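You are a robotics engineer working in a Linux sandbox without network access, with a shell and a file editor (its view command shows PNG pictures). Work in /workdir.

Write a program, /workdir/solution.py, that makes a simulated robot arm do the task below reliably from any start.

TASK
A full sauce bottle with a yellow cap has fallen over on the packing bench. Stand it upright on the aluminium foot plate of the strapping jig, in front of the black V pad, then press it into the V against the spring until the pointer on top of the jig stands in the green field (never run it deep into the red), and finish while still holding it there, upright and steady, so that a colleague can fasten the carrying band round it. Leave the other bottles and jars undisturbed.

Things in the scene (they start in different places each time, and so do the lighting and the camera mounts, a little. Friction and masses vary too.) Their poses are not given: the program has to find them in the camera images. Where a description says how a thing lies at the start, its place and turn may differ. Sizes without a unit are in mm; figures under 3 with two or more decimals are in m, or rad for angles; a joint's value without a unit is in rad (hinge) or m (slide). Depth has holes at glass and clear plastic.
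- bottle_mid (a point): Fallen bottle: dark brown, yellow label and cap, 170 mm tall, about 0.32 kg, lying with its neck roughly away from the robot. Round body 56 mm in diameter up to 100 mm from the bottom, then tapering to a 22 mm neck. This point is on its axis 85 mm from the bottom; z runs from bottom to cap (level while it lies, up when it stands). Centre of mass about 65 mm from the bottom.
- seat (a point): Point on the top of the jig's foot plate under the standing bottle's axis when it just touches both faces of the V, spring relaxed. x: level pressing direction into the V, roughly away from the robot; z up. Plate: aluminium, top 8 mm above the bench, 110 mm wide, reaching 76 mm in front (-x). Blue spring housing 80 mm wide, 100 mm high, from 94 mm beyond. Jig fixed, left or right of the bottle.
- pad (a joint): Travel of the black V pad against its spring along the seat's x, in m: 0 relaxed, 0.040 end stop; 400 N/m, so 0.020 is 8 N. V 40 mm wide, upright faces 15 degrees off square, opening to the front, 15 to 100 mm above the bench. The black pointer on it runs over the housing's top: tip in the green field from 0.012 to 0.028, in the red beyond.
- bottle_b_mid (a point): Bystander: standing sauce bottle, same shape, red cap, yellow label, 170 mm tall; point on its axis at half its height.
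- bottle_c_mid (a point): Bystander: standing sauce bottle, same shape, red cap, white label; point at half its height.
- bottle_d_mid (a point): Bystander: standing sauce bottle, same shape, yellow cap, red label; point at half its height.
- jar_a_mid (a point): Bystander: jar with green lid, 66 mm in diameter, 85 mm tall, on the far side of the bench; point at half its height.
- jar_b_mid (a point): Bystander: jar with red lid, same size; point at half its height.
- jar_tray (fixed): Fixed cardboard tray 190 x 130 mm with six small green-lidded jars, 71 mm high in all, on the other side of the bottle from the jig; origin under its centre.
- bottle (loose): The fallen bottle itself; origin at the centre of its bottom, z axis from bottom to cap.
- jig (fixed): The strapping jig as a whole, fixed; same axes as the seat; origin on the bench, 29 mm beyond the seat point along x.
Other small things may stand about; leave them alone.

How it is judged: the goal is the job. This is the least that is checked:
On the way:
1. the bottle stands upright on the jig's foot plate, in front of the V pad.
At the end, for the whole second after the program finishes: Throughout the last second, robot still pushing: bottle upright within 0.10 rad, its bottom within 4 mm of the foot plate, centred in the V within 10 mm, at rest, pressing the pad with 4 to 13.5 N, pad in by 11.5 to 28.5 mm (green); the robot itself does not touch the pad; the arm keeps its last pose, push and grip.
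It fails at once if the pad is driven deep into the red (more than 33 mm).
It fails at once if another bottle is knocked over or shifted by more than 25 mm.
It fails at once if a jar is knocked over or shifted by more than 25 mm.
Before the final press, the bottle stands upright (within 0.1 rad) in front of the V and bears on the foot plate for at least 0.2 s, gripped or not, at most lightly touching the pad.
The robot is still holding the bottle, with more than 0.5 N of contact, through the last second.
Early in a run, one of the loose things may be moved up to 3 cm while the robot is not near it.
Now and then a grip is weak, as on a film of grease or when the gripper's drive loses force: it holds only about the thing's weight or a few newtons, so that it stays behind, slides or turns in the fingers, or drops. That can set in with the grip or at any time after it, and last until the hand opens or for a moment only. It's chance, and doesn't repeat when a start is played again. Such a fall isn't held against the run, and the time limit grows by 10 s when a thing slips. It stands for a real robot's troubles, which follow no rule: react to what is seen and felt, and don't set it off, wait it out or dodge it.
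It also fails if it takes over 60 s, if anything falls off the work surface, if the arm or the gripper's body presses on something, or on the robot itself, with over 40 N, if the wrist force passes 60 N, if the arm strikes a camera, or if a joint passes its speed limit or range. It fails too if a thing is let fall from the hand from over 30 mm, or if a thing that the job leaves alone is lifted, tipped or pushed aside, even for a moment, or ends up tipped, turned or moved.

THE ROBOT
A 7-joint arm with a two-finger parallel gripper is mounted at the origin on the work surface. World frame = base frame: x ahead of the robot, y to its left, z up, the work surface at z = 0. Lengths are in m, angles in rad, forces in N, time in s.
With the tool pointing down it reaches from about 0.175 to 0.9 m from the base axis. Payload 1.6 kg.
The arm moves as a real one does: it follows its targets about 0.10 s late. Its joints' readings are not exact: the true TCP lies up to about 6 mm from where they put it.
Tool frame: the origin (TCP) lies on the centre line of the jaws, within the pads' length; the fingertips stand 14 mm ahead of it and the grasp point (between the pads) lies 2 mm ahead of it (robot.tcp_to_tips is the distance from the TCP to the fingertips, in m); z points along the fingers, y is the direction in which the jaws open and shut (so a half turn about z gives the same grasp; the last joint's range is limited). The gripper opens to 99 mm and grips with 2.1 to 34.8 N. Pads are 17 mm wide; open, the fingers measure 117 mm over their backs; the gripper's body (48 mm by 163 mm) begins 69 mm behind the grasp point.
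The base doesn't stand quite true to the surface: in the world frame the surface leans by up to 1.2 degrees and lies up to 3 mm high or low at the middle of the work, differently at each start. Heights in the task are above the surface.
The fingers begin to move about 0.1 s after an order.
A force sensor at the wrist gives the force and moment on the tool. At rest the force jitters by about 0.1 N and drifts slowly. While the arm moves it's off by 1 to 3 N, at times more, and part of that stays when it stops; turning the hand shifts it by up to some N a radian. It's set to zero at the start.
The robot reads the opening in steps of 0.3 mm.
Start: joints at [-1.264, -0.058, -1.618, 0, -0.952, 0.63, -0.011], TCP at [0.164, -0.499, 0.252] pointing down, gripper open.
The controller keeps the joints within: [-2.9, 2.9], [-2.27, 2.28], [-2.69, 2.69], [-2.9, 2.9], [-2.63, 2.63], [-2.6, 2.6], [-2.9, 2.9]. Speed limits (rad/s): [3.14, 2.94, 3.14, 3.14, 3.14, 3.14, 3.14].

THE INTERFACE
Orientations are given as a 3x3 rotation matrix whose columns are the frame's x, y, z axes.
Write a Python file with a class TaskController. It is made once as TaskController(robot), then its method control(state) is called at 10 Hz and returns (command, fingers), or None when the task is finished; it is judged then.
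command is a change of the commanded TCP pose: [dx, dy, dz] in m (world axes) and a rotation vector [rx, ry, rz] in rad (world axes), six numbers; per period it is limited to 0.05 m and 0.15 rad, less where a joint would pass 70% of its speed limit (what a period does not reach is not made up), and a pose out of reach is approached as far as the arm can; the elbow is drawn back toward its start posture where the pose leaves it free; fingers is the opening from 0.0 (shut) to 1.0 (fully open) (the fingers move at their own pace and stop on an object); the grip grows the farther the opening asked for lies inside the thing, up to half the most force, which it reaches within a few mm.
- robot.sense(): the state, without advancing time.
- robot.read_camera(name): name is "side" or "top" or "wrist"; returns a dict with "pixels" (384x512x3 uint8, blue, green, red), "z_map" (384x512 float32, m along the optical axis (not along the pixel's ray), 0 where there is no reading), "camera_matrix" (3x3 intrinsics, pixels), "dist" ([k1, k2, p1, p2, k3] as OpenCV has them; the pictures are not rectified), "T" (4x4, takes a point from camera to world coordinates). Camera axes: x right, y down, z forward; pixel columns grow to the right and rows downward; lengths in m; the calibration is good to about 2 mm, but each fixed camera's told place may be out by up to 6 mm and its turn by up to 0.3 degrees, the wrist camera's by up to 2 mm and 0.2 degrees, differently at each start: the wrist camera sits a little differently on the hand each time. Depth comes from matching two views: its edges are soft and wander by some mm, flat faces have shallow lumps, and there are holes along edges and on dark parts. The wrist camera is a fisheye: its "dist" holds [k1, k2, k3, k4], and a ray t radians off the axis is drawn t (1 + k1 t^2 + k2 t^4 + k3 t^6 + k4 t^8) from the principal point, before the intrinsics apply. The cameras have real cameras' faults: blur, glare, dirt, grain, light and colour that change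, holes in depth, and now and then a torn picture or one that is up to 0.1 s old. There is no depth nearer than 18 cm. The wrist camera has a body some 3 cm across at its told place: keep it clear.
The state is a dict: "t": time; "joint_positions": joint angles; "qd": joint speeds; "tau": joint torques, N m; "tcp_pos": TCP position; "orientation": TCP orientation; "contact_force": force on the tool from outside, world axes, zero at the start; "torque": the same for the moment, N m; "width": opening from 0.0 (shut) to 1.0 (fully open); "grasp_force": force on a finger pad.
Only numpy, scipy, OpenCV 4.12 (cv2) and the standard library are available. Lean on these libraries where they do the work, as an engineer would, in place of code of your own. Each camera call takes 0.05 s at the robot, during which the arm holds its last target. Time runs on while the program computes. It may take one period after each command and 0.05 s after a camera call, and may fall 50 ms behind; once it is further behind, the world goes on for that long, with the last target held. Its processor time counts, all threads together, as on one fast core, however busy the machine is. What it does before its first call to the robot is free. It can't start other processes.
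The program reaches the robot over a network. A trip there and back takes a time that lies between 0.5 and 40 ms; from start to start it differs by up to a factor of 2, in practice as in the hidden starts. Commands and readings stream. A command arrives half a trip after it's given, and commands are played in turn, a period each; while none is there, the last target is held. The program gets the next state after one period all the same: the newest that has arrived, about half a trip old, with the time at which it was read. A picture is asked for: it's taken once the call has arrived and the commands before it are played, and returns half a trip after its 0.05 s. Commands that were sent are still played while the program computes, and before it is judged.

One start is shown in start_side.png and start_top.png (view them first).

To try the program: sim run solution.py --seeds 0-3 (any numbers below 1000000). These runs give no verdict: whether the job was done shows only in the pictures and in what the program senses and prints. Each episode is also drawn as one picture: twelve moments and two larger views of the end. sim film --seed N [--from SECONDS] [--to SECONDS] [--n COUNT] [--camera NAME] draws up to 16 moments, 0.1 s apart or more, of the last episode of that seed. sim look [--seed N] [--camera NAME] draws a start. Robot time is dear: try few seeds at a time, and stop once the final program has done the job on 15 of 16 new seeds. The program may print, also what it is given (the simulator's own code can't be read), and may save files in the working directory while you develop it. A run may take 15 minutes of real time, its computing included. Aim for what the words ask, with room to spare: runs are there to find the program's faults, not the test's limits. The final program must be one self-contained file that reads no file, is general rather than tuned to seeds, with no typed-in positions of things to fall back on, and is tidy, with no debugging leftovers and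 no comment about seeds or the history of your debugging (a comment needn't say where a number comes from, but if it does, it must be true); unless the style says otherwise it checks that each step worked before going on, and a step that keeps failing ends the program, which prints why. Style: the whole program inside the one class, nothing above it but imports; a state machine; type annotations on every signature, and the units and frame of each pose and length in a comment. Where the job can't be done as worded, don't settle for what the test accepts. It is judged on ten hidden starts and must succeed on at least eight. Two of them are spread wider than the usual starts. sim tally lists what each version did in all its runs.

View /workdir/start_side.png

View /workdir/start_top.png

```bash
cd /workdir; ls -la; sim --help; sim run --help; sim look --help; sim film --help; python3 -c "import sys,numpy,scipy,cv2;print(sys.version,numpy.__version__,scipy.__version__,cv2.__version__)"; nproc; pip list 2>/dev/null
```

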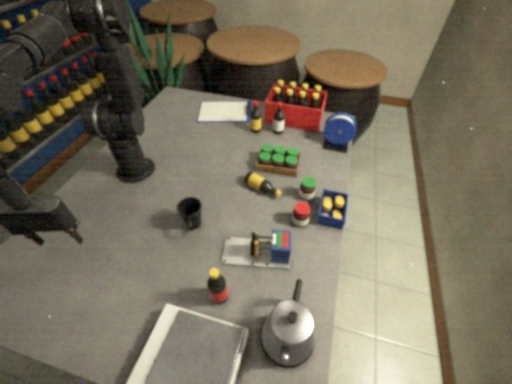

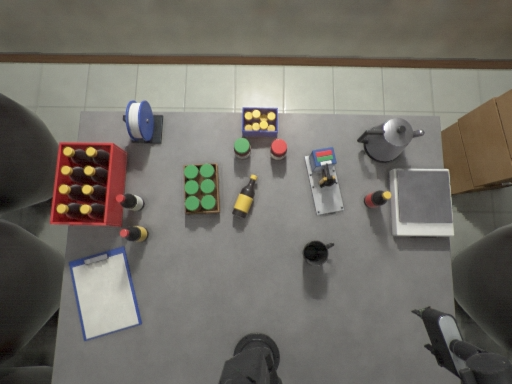

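```text
total 504
drwxr-xr-x  3 agent agent   4096 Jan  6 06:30 .
drwxr-xr-x 23 root  root    4096 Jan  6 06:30 ..
drwxr-xr-x  2 agent agent   4096 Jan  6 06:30 pics
-rw-r--r--  1 agent agent 258746 Jan  1  1970 start_side.png
-rw-r--r--  1 agent agent 240322 Jan  1  1970 start_top.png
usage: sim [-h] {run,look,film,tally} ...

positional arguments:
  {run,look,film,tally}

options:
  -h, --help            show this help message and exit
usage: sim run [-h] [--seeds SEEDS] [--film] program

positional arguments:
  program

options:
  -h, --help     show this help message and exit
  --seeds SEEDS
  --film
usage: sim look [-h] [--seed SEED] [--camera CAMERA]

options:
  -h, --help       show this help message and exit
  --seed SEED
  --camera CAMERA
usage: sim film [-h] [--seed SEED] [--from START] [--to STOP] [--n N]
                [--camera CAMERA]

options:
  -h, --help       show this help message and exit
  --seed SEED
  --from START
  --to STOP
  --n N
  --camera CAMERA
3.13.15 (main, Aug  5 2026, 12:25:43) [GCC 15.3.0] 2.3.5 1.16.1 4.12.0
4
```

```bash
cd /workdir; ls pics; for s in 1 2 3; do sim look --seed $s; done; sim look --seed 1 --camera wrist; ls pics; sim tally
```

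```text
picture: /workdir/pics/look_1.png
picture: /workdir/pics/look_2.png
picture: /workdir/pics/look_3.png
picture: /workdir/pics/look_4.png
look_1.png
look_2.png
look_3.png
look_4.png
no runs yet
```

View /workdir/pics/look_1.png

View /workdir/pics/look_2.png

View /workdir/pics/look_3.png

View /workdir/pics/look_4.png

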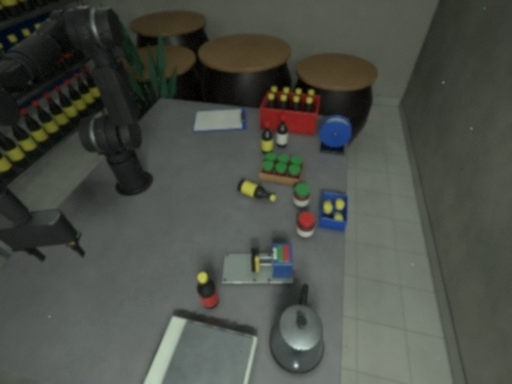

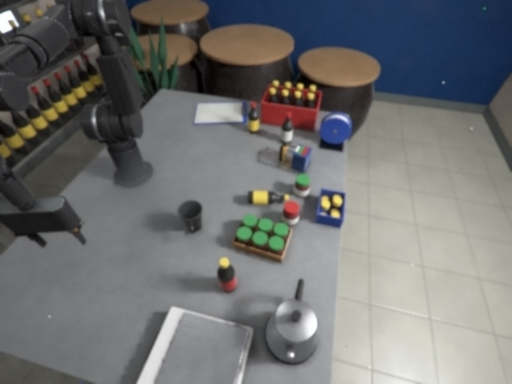

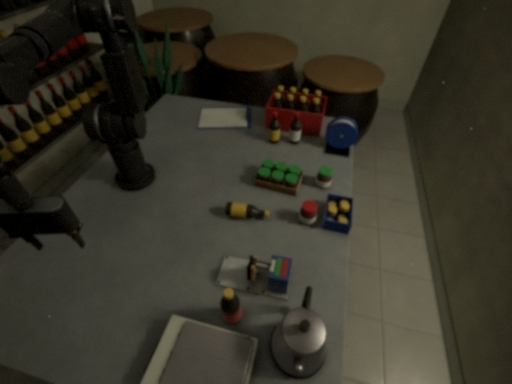

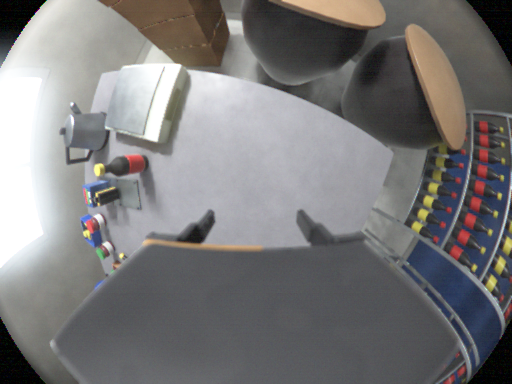

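```bash
cd /workdir; mkdir -p data; cat > probe0.py <<'E'
import numpy as np, pickle, time
class TaskController:
    def __init__(s, robot):
        s.r=robot; s.n=0
    def control(s, st):
        print(st, [a for a in dir(s.r) if not a.startswith('_')], s.r.tcp_to_tips)
        d={c:[s.r.read_camera(c) for i in range(3)] for c in ('top','side','wrist')}
        d['st']=st
        import os
        k=len([f for f in os.listdir('/workdir/data') if f.startswith('s0_')])
        pickle.dump(d,open('/workdir/data/s0_%d_%d.pkl'%(k,os.getpid()),'wb'))
        return None
E
time sim run probe0.py --seeds 0; ls data
```

```text
seed 0: ran (1.82 s)
  peaks (forces smoothed over 0.04 s; joint_speed as a share of its limit): {'wrist_N': 0.02, 'joint_speed': 0.0}
  printed:
    {'t': 0.0, 'joint_positions': array([-1.26432261e+00, -5.76041230e-02, -1.61767076e+00,  7.21164136e-05,
           -9.51954848e-01,  6.29749166e-01, -1.12529232e-02]), 'qd': array([-7.21409001e-04, -3.42318254e-04, -6.53529309e-04,  1.56074350e-04,
            1.12726975e-03,  1.18520889e-03,  9.92140720e-05]), 'tau': array([-1.45797135e-01, -2.01812004e+01,  2.23823568e+01, -5.53318566e-01,
            1.50422239e+00, -8.05191807e-03,  3.61248352e-02]), 'tcp_pos': array([ 0.164049  , -0.49863213,  0.25248375]), 'orientation': array([[-3.12408535e-01,  9.49947844e-01,  1.50495693e-05],
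           [ 9.49947828e-01,  3.12408526e-01,  1.91462021e-04],
           [ 1.77177321e-04,  7.41106753e-05, -9.99999982e-01]]), 'contact_force': array([0., 0., 0.]), 'torque': array([-0.00146942, -0.00095048, -0.00221025]), 'grasp_force': 0.0, 'width': 1.0004035512510088} ['Unreachable', 'read_camera', 'sense', 'tcp_to_tips'] 0.014
1 run
s0_0_1142.pkl

real	0m14.224s
user	0m0.039s
sys	0m0.020s
```

```bash
cd /workdir; cat > v.py <<'E'
import pickle,numpy as np,cv2,glob
np.set_printoptions(precision=4,suppress=True,linewidth=150)
d=pickle.load(open(glob.glob('data/s0_0*')[0],'rb'))
rows=[]
for c in ('top','side','wrist'):
    f=d[c][0]; print(c,f.keys(),f['camera_matrix'],f['dist'],f['T'],sep='\n')
    z=f['z_map']; zz=cv2.applyColorMap(np.clip((z-0.15)/1.6*255,0,255).astype('uint8'),cv2.COLORMAP_TURBO); zz[z==0]=0
    rows.append(np.hstack([f['pixels'],zz]))
cv2.imwrite('pics/v.png',np.vstack(rows))
st=d['st'];H=np.eye(4);H[:3,:3]=st['orientation'];H[:3,3]=st['tcp_pos']
print(np.linalg.inv(H)@d['wrist'][0]['T'])
E
python3 v.py; ls pics
```

View /workdir/pics/v.png

```text
top
dict_keys(['pixels', 'z_map', 'camera_matrix', 'dist', 'T'])
[[313.928   0.    257.972]
 [  0.    313.528 191.516]
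 [  0.      0.      1.   ]]
[-0.0541  0.0611 -0.001  -0.0001 -0.0206]
[[-0.0073 -0.9883  0.1523  0.4201]
 [-0.9999  0.0086  0.008  -0.0131]
 [-0.0092 -0.1522 -0.9883  1.209 ]
 [ 0.      0.      0.      1.    ]]
side
dict_keys(['pixels', 'z_map', 'camera_matrix', 'dist', 'T'])
[[281.3867   0.     259.212 ]
 [  0.     281.3867 188.0653]
 [  0.       0.       1.    ]]
[0. 0. 0. 0. 0.]
[[ 0.9676  0.1841 -0.1729  0.7906]
 [ 0.2524 -0.6813  0.6871 -0.7819]
 [ 0.0087 -0.7085 -0.7057  0.882 ]
 [ 0.      0.      0.      1.    ]]
wrist
dict_keys(['pixels', 'z_map', 'camera_matrix', 'dist', 'T'])
[[138.3733   0.     255.5   ]
 [  0.     138.3733 191.5   ]
 [  0.       0.       1.    ]]
[ 0.1158 -0.0274  0.      0.    ]
[[-0.9499 -0.3019 -0.0811  0.1878]
 [-0.3126  0.9168  0.2484 -0.5648]
 [-0.0006  0.2613 -0.9653  0.388 ]
 [ 0.      0.      0.      1.    ]]
[[-0.0002  0.9653  0.2611 -0.0703]
 [-1.     -0.0004  0.0004  0.0019]
 [ 0.0005 -0.2611  0.9653 -0.1355]
 [ 0.      0.      0.      1.    ]]
look_1.png
look_2.png
look_3.png
look_4.png
v.png
```

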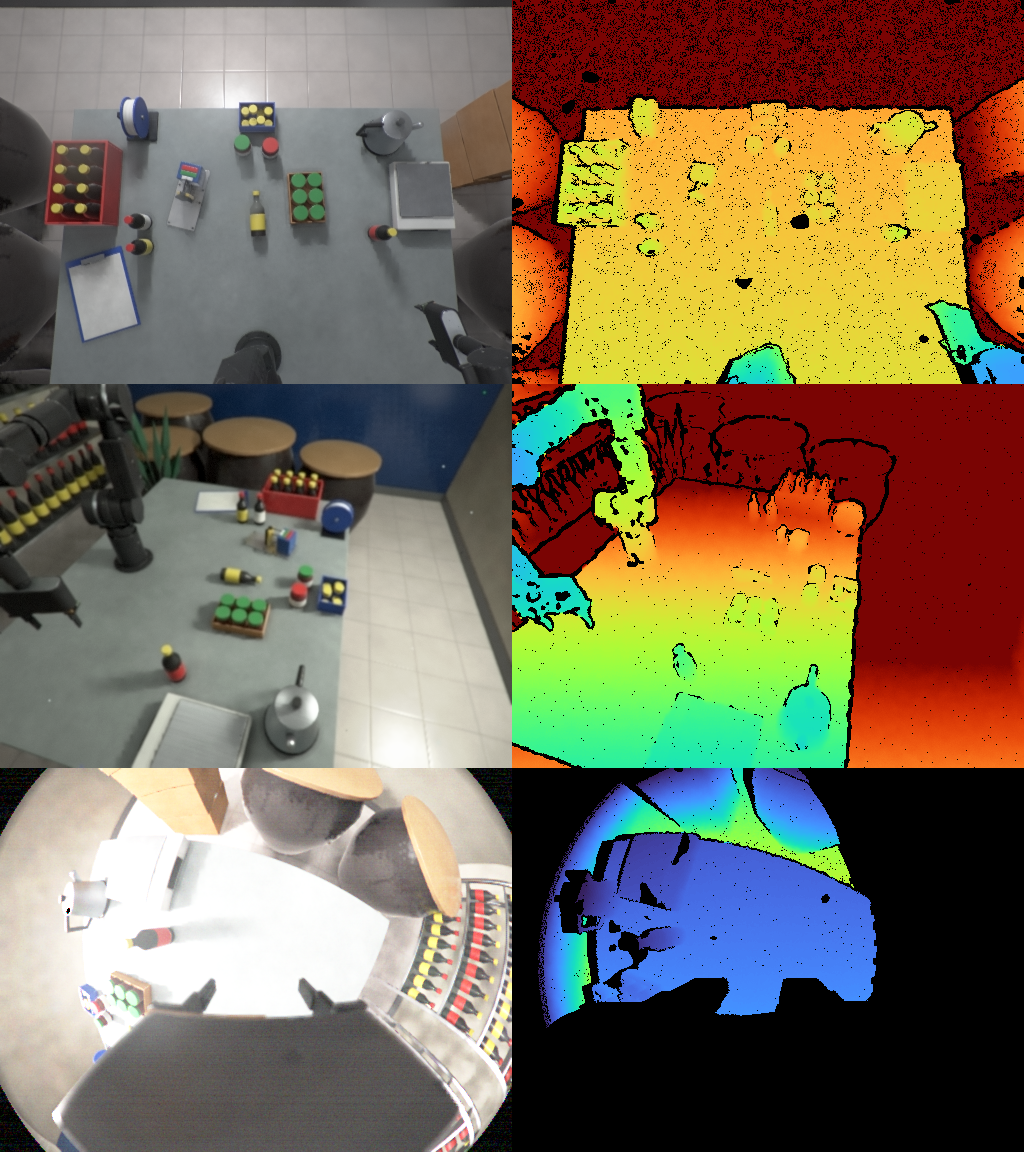

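```bash
cd /workdir; cat > u.py <<'E'
import pickle,numpy as np,cv2,glob
np.set_printoptions(precision=4,suppress=True,linewidth=170)
def rays(f,fish):
    u,v=np.meshgrid(np.arange(512.),np.arange(384.)); K=f['camera_matrix']
    if fish:
        x=(u-K[0,2])/K[0,0];y=(v-K[1,2])/K[1,1];r=np.hypot(x,y)
        t=np.linspace(0,1.5,400);k=f['dist'];td=t*(1+k[0]*t**2+k[1]*t**4)
        s=np.tan(np.interp(r,td,t))/np.maximum(r,1e-9); return np.dstack([x*s,y*s,np.ones_like(x)])
    p=cv2.undistortPoints(np.dstack([u,v]).reshape(-1,1,2),K,np.array(f['dist'],float)).reshape(384,512,2)
    return np.dstack([p,np.ones((384,512))])
def cloud(f):
    return (rays(f,len(f['dist'])==4)*f['z_map'][...,None])@f['T'][:3,:3].T+f['T'][:3,3]
def hmap(f,lo=-0.02,hi=0.13):
    P=cloud(f);zz=cv2.applyColorMap(np.clip((P[...,2]-lo)/(hi-lo)*255,0,255).astype('uint8'),cv2.COLORMAP_TURBO); zz[f['z_map']==0]=0
    return zz
E
cat > v.py <<'E'
from u import *
d=pickle.load(open(glob.glob('data/s0_0*')[0],'rb'))
f=d['top'][0]
c=lambda a:cv2.resize(a[120:260,140:340],None,fx=5,fy=5,interpolation=cv2.INTER_CUBIC)
cv2.imwrite('pics/v.png',np.vstack([c(f['pixels']),c(hmap(f))]))
for f in d['top']:
    P=cloud(f)[250:320,170:400];P=P[abs(P[...,2])<.03]
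    A=np.c_[P[:,:2],np.ones(len(P))];w=np.linalg.lstsq(A,P[:,2])[0];print(w,(A@w-P[:,2]).std())
E
python3 v.py
```

View /workdir/pics/v.png

```text
[-0.0031  0.0124  0.0119] 0.0037060354215202175
[-0.002   0.0127  0.0117] 0.0036625062436982897
[-0.0024  0.0128  0.0117] 0.0036115348830643434
```

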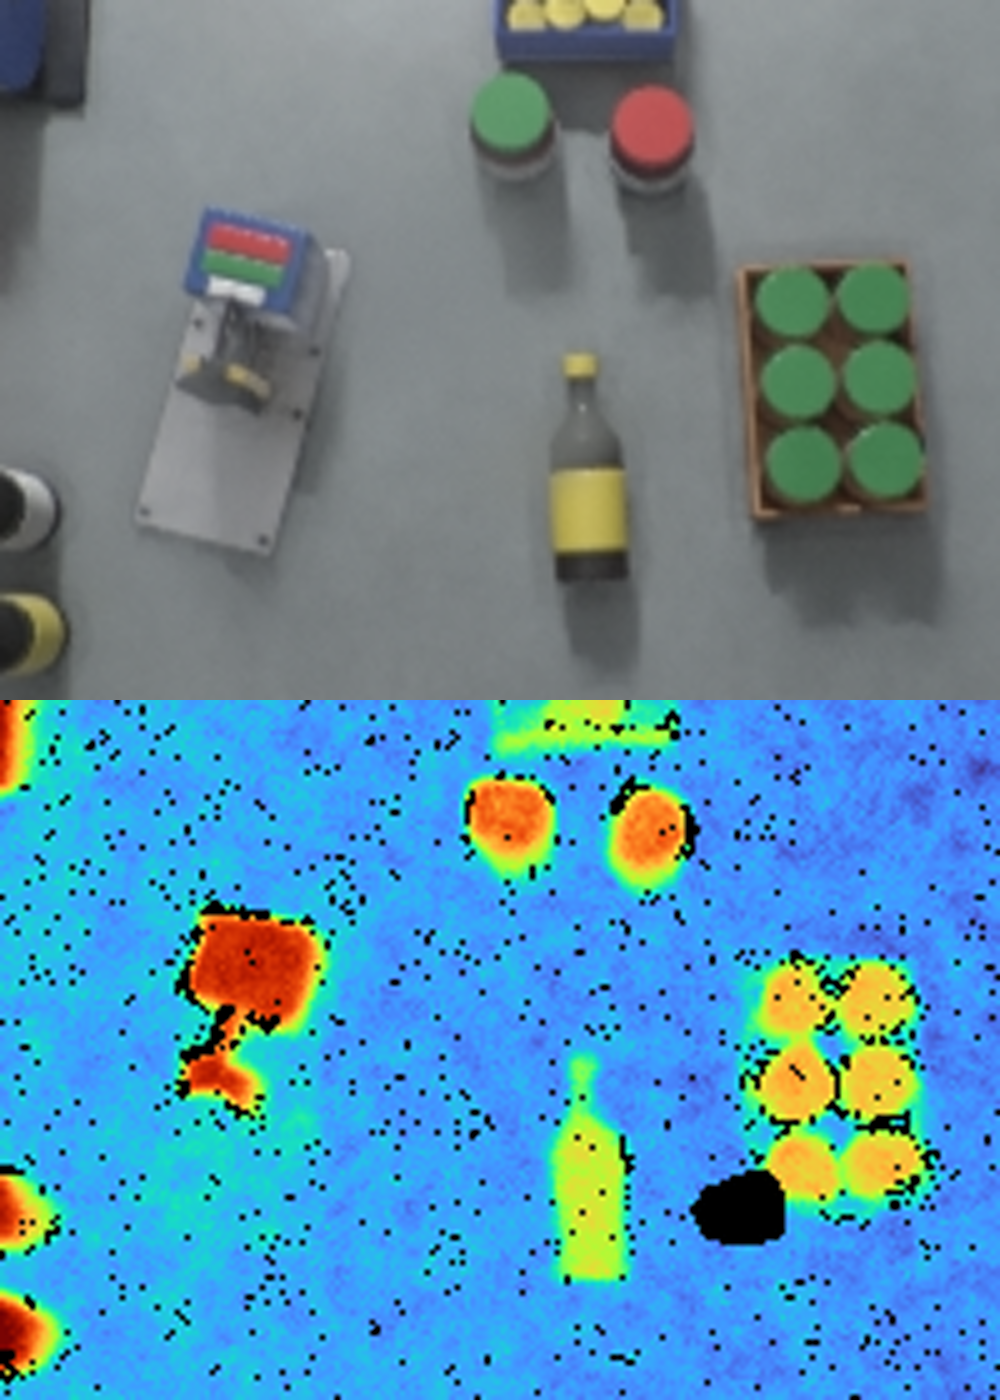

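```bash
cd /workdir; cat > v.py <<'E'
from u import *
d=pickle.load(open(glob.glob('data/s0_0*')[0],'rb'))
P=cloud(d['top'][0]);print(P[222,258],P[194,256],P[171,190],P[215,184])
E
python3 v.py
cat > probe1.py <<'E'
import numpy as np, pickle, time
from scipy.spatial.transform import Rotation as Ro
def tool(yaw,pitch,roll=0):
    return Ro.from_euler('ZYZ',[yaw,np.pi-pitch,roll]).as_matrix()
class TaskController:
    def __init__(s, robot):
        s.r=robot; s.log=[]; s.pics=[]; s.g=None
    def go(s,p,R,v=0.3,w=0.9):
        p=np.array(p,float);d=p-s.p;r=Ro.from_matrix(R@s.R.T).as_rotvec()
        n=int(max(np.linalg.norm(d)/v,np.linalg.norm(r)/w)*15)+2
        u=np.diff((1-np.cos(np.linspace(0,np.pi,n+1)))/2)
        for k in u: yield np.r_[d*k,r*k],1.0
        s.p=p;s.R=R
        for k in range(4): yield np.zeros(6),1.0
        s.pics.append(dict(st=s.st,p=p,R=R,**{c:s.r.read_camera(c) for c in('wrist','top','side')}))
        print(np.round(p-s.st['tcp_pos'],4),np.round(Ro.from_matrix(R@s.st['orientation'].T).as_rotvec(),3),np.round(s.st['joint_positions'],2),np.round(s.st['contact_force'],2))
    def run(s):
        s.p=s.st['tcp_pos'];s.R=s.st['orientation']
        yield from s.go([.38,-.25,.27],tool(-.5,0))
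        yield from s.go([.42,0,.15],tool(0,0))
        yield from s.go([.50,0,.14],tool(0,-.5))
        yield from s.go([.50,.25,.2],tool(-.2,0))
        yield from s.go([.52,.25,.16],tool(-.2,0.3))
        yield from s.go([.46,.26,.16],tool(-.2,0.9))
        yield from s.go([.46,.26,.2],tool(-.2,1.3))
        yield from s.go([.46,0,.25],tool(.6,1.0,.5))
        yield from s.go([.4,0,.25],tool(1.2,-.4,0))
    def control(s, st):
        s.st=st;s.log.append(st)
        if s.g is None:s.g=s.run()
        c=next(s.g,None)
        if c is None: pickle.dump((s.log,s.pics),open('/workdir/data/p1.pkl','wb'))
        return c
E
sim run probe1.py --seeds 0
```

```text
[ 0.4838 -0.0032  0.0696] [0.5901 0.0038 0.0448] [0.6658 0.2392 0.1117] [0.5148 0.278  0.0236]
seed 0: stopped at 15.38 s: the arm or the gripper's body pressed on something with over 40 N (15.38 s)
  peaks (forces smoothed over 0.04 s; joint_speed as a share of its limit): {'wrist_N': 66.81, 'joint_speed': 0.7}
  printed:
    [0.0001 0.     0.    ] [0. 0. 0.] [-0.6  -0.25 -1.74  0.   -1.03  0.61 -0.1 ] [-1.91 -0.03 -0.58]
    [ 0.0001  0.0001 -0.0001] [0. 0. 0.] [-0.01 -0.28 -2.   -0.   -0.98  0.44 -0.01] [-2.76 -0.99 -0.33]
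    [-0.0004  0.0001 -0.0019] [0.    0.004 0.   ] [-0.01  0.37 -1.42 -0.   -0.97  0.88 -0.01] [-2.42 -1.34  1.  ]
    [0.0003 0.0002 0.0003] [ 0.    -0.001  0.   ] [ 0.45  0.05 -1.61  0.   -0.89  0.59  0.65] [-2.2  -0.47 -0.19]
    [-0.0003 -0.0001 -0.0001] [-0.  0.  0.] [ 0.58 -0.05 -1.83 -0.23 -0.79  0.36  0.85] [-2.8  -1.2  -0.79]
    [-0.0002  0.0002 -0.0001] [-0.     0.     0.001] [ 1.09 -0.28 -2.31 -1.02 -0.81  0.27  1.79] [-1.51 -0.89 -1.33]
    [-0.0002  0.0001 -0.0008] [-0.002  0.001  0.001] [ 1.27 -0.17 -2.43 -1.42 -0.9   0.42  2.23] [-0.92 -0.93 -2.28]
    [-0.0015 -0.0702  0.0259] [0.154 0.088 0.163] [ 0.42 -0.36 -2.46 -1.2  -2.   -1.91  1.54] [-1.92 -0.86 -1.5 ]
seed 0 drawn, picture: /workdir/pics/film_2_0.png
1 run
```

View /workdir/pics/film_2_0.png

```bash
cd /workdir; ls data
```

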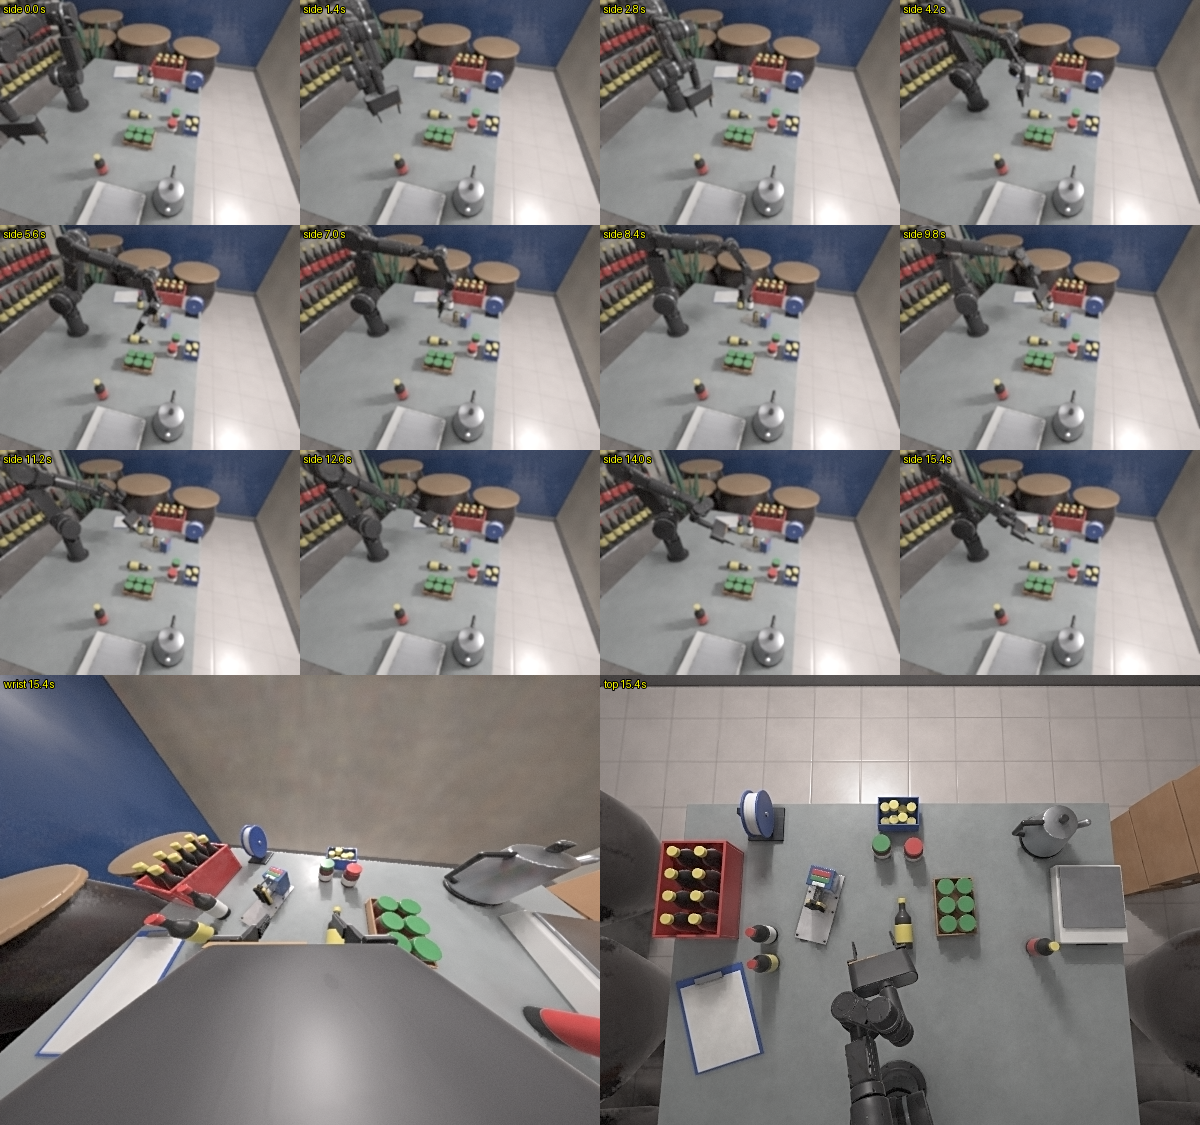

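```text
s0_0_1142.pkl
```

```bash
cd /workdir; python3 - <<'E'
s=open('probe1.py').read()
s=s.replace("""        yield from s.go([.46,.26,.2],tool(-.2,1.3))
        yield from s.go([.46,0,.25],tool(.6,1.0,.5))
        yield from s.go([.4,0,.25],tool(1.2,-.4,0))
""","")
s=s.replace("        print(np.round(p-","        pickle.dump((s.log,s.pics),open('/workdir/data/p1.pkl','wb'))\n        print(np.round(p-")
open('probe1.py','w').write(s)
E
sim run probe1.py --seeds 0
cat > probe0.py <<'E'
import numpy as np, pickle, time
class TaskController:
    def __init__(s, robot):
        s.r=robot
    def control(s, st):
        d={c:[s.r.read_camera(c) for i in range(n)] for c,n in (('top',2),('side',1))}
        d['st']=st
        pickle.dump(d,open('/workdir/data/t_%d.pkl'%(time.time_ns()+int(d['top'][0]['pixels'].sum())),'wb'))
        return None
E
sim run probe0.py --seeds 1-11 | tail -5; ls data
```

```text
seed 0: ran (12.37 s)
  peaks (forces smoothed over 0.04 s; joint_speed as a share of its limit): {'wrist_N': 0.62, 'joint_speed': 0.42}
  printed:
    [0.0001 0.     0.    ] [0. 0. 0.] [-0.6  -0.25 -1.74  0.   -1.03  0.61 -0.1 ] [-1.91 -0.03 -0.58]
    [ 0.0001  0.0001 -0.0001] [0. 0. 0.] [-0.01 -0.28 -2.   -0.   -0.98  0.44 -0.01] [-2.76 -0.99 -0.33]
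    [-0.0004  0.0001 -0.0019] [0.    0.004 0.   ] [-0.01  0.37 -1.42 -0.   -0.97  0.88 -0.01] [-2.42 -1.34  1.  ]
    [0.0003 0.0002 0.0003] [ 0.    -0.001  0.   ] [ 0.45  0.05 -1.61  0.   -0.89  0.59  0.65] [-2.2  -0.47 -0.19]
    [-0.0003 -0.0001 -0.0001] [-0.  0.  0.] [ 0.58 -0.05 -1.83 -0.23 -0.79  0.36  0.85] [-2.8  -1.2  -0.79]
    [-0.0002  0.0002 -0.0001] [-0.     0.     0.001] [ 1.09 -0.28 -2.31 -1.02 -0.81  0.27  1.79] [-1.51 -0.89 -1.33]
seed 0 drawn, picture: /workdir/pics/film_3_0.png
1 run
seed 10: ran (1.47 s)
  peaks (forces smoothed over 0.04 s; joint_speed as a share of its limit): {'wrist_N': 0.02, 'joint_speed': 0.0}
seed 11: ran (1.47 s)
  peaks (forces smoothed over 0.04 s; joint_speed as a share of its limit): {'wrist_N': 0.02, 'joint_speed': 0.0}
11 run
p1.pkl
s0_0_1142.pkl
t_1799217320503174121.pkl
t_1799217320779676598.pkl
t_1799217320998037702.pkl
t_1799217324318757617.pkl
t_1799217331002190011.pkl
t_1799217331609303913.pkl
t_1799217331686680613.pkl
t_1799217336866615985.pkl
t_1799217341252569156.pkl
t_1799217342168025333.pkl
t_1799217342282190706.pkl
```

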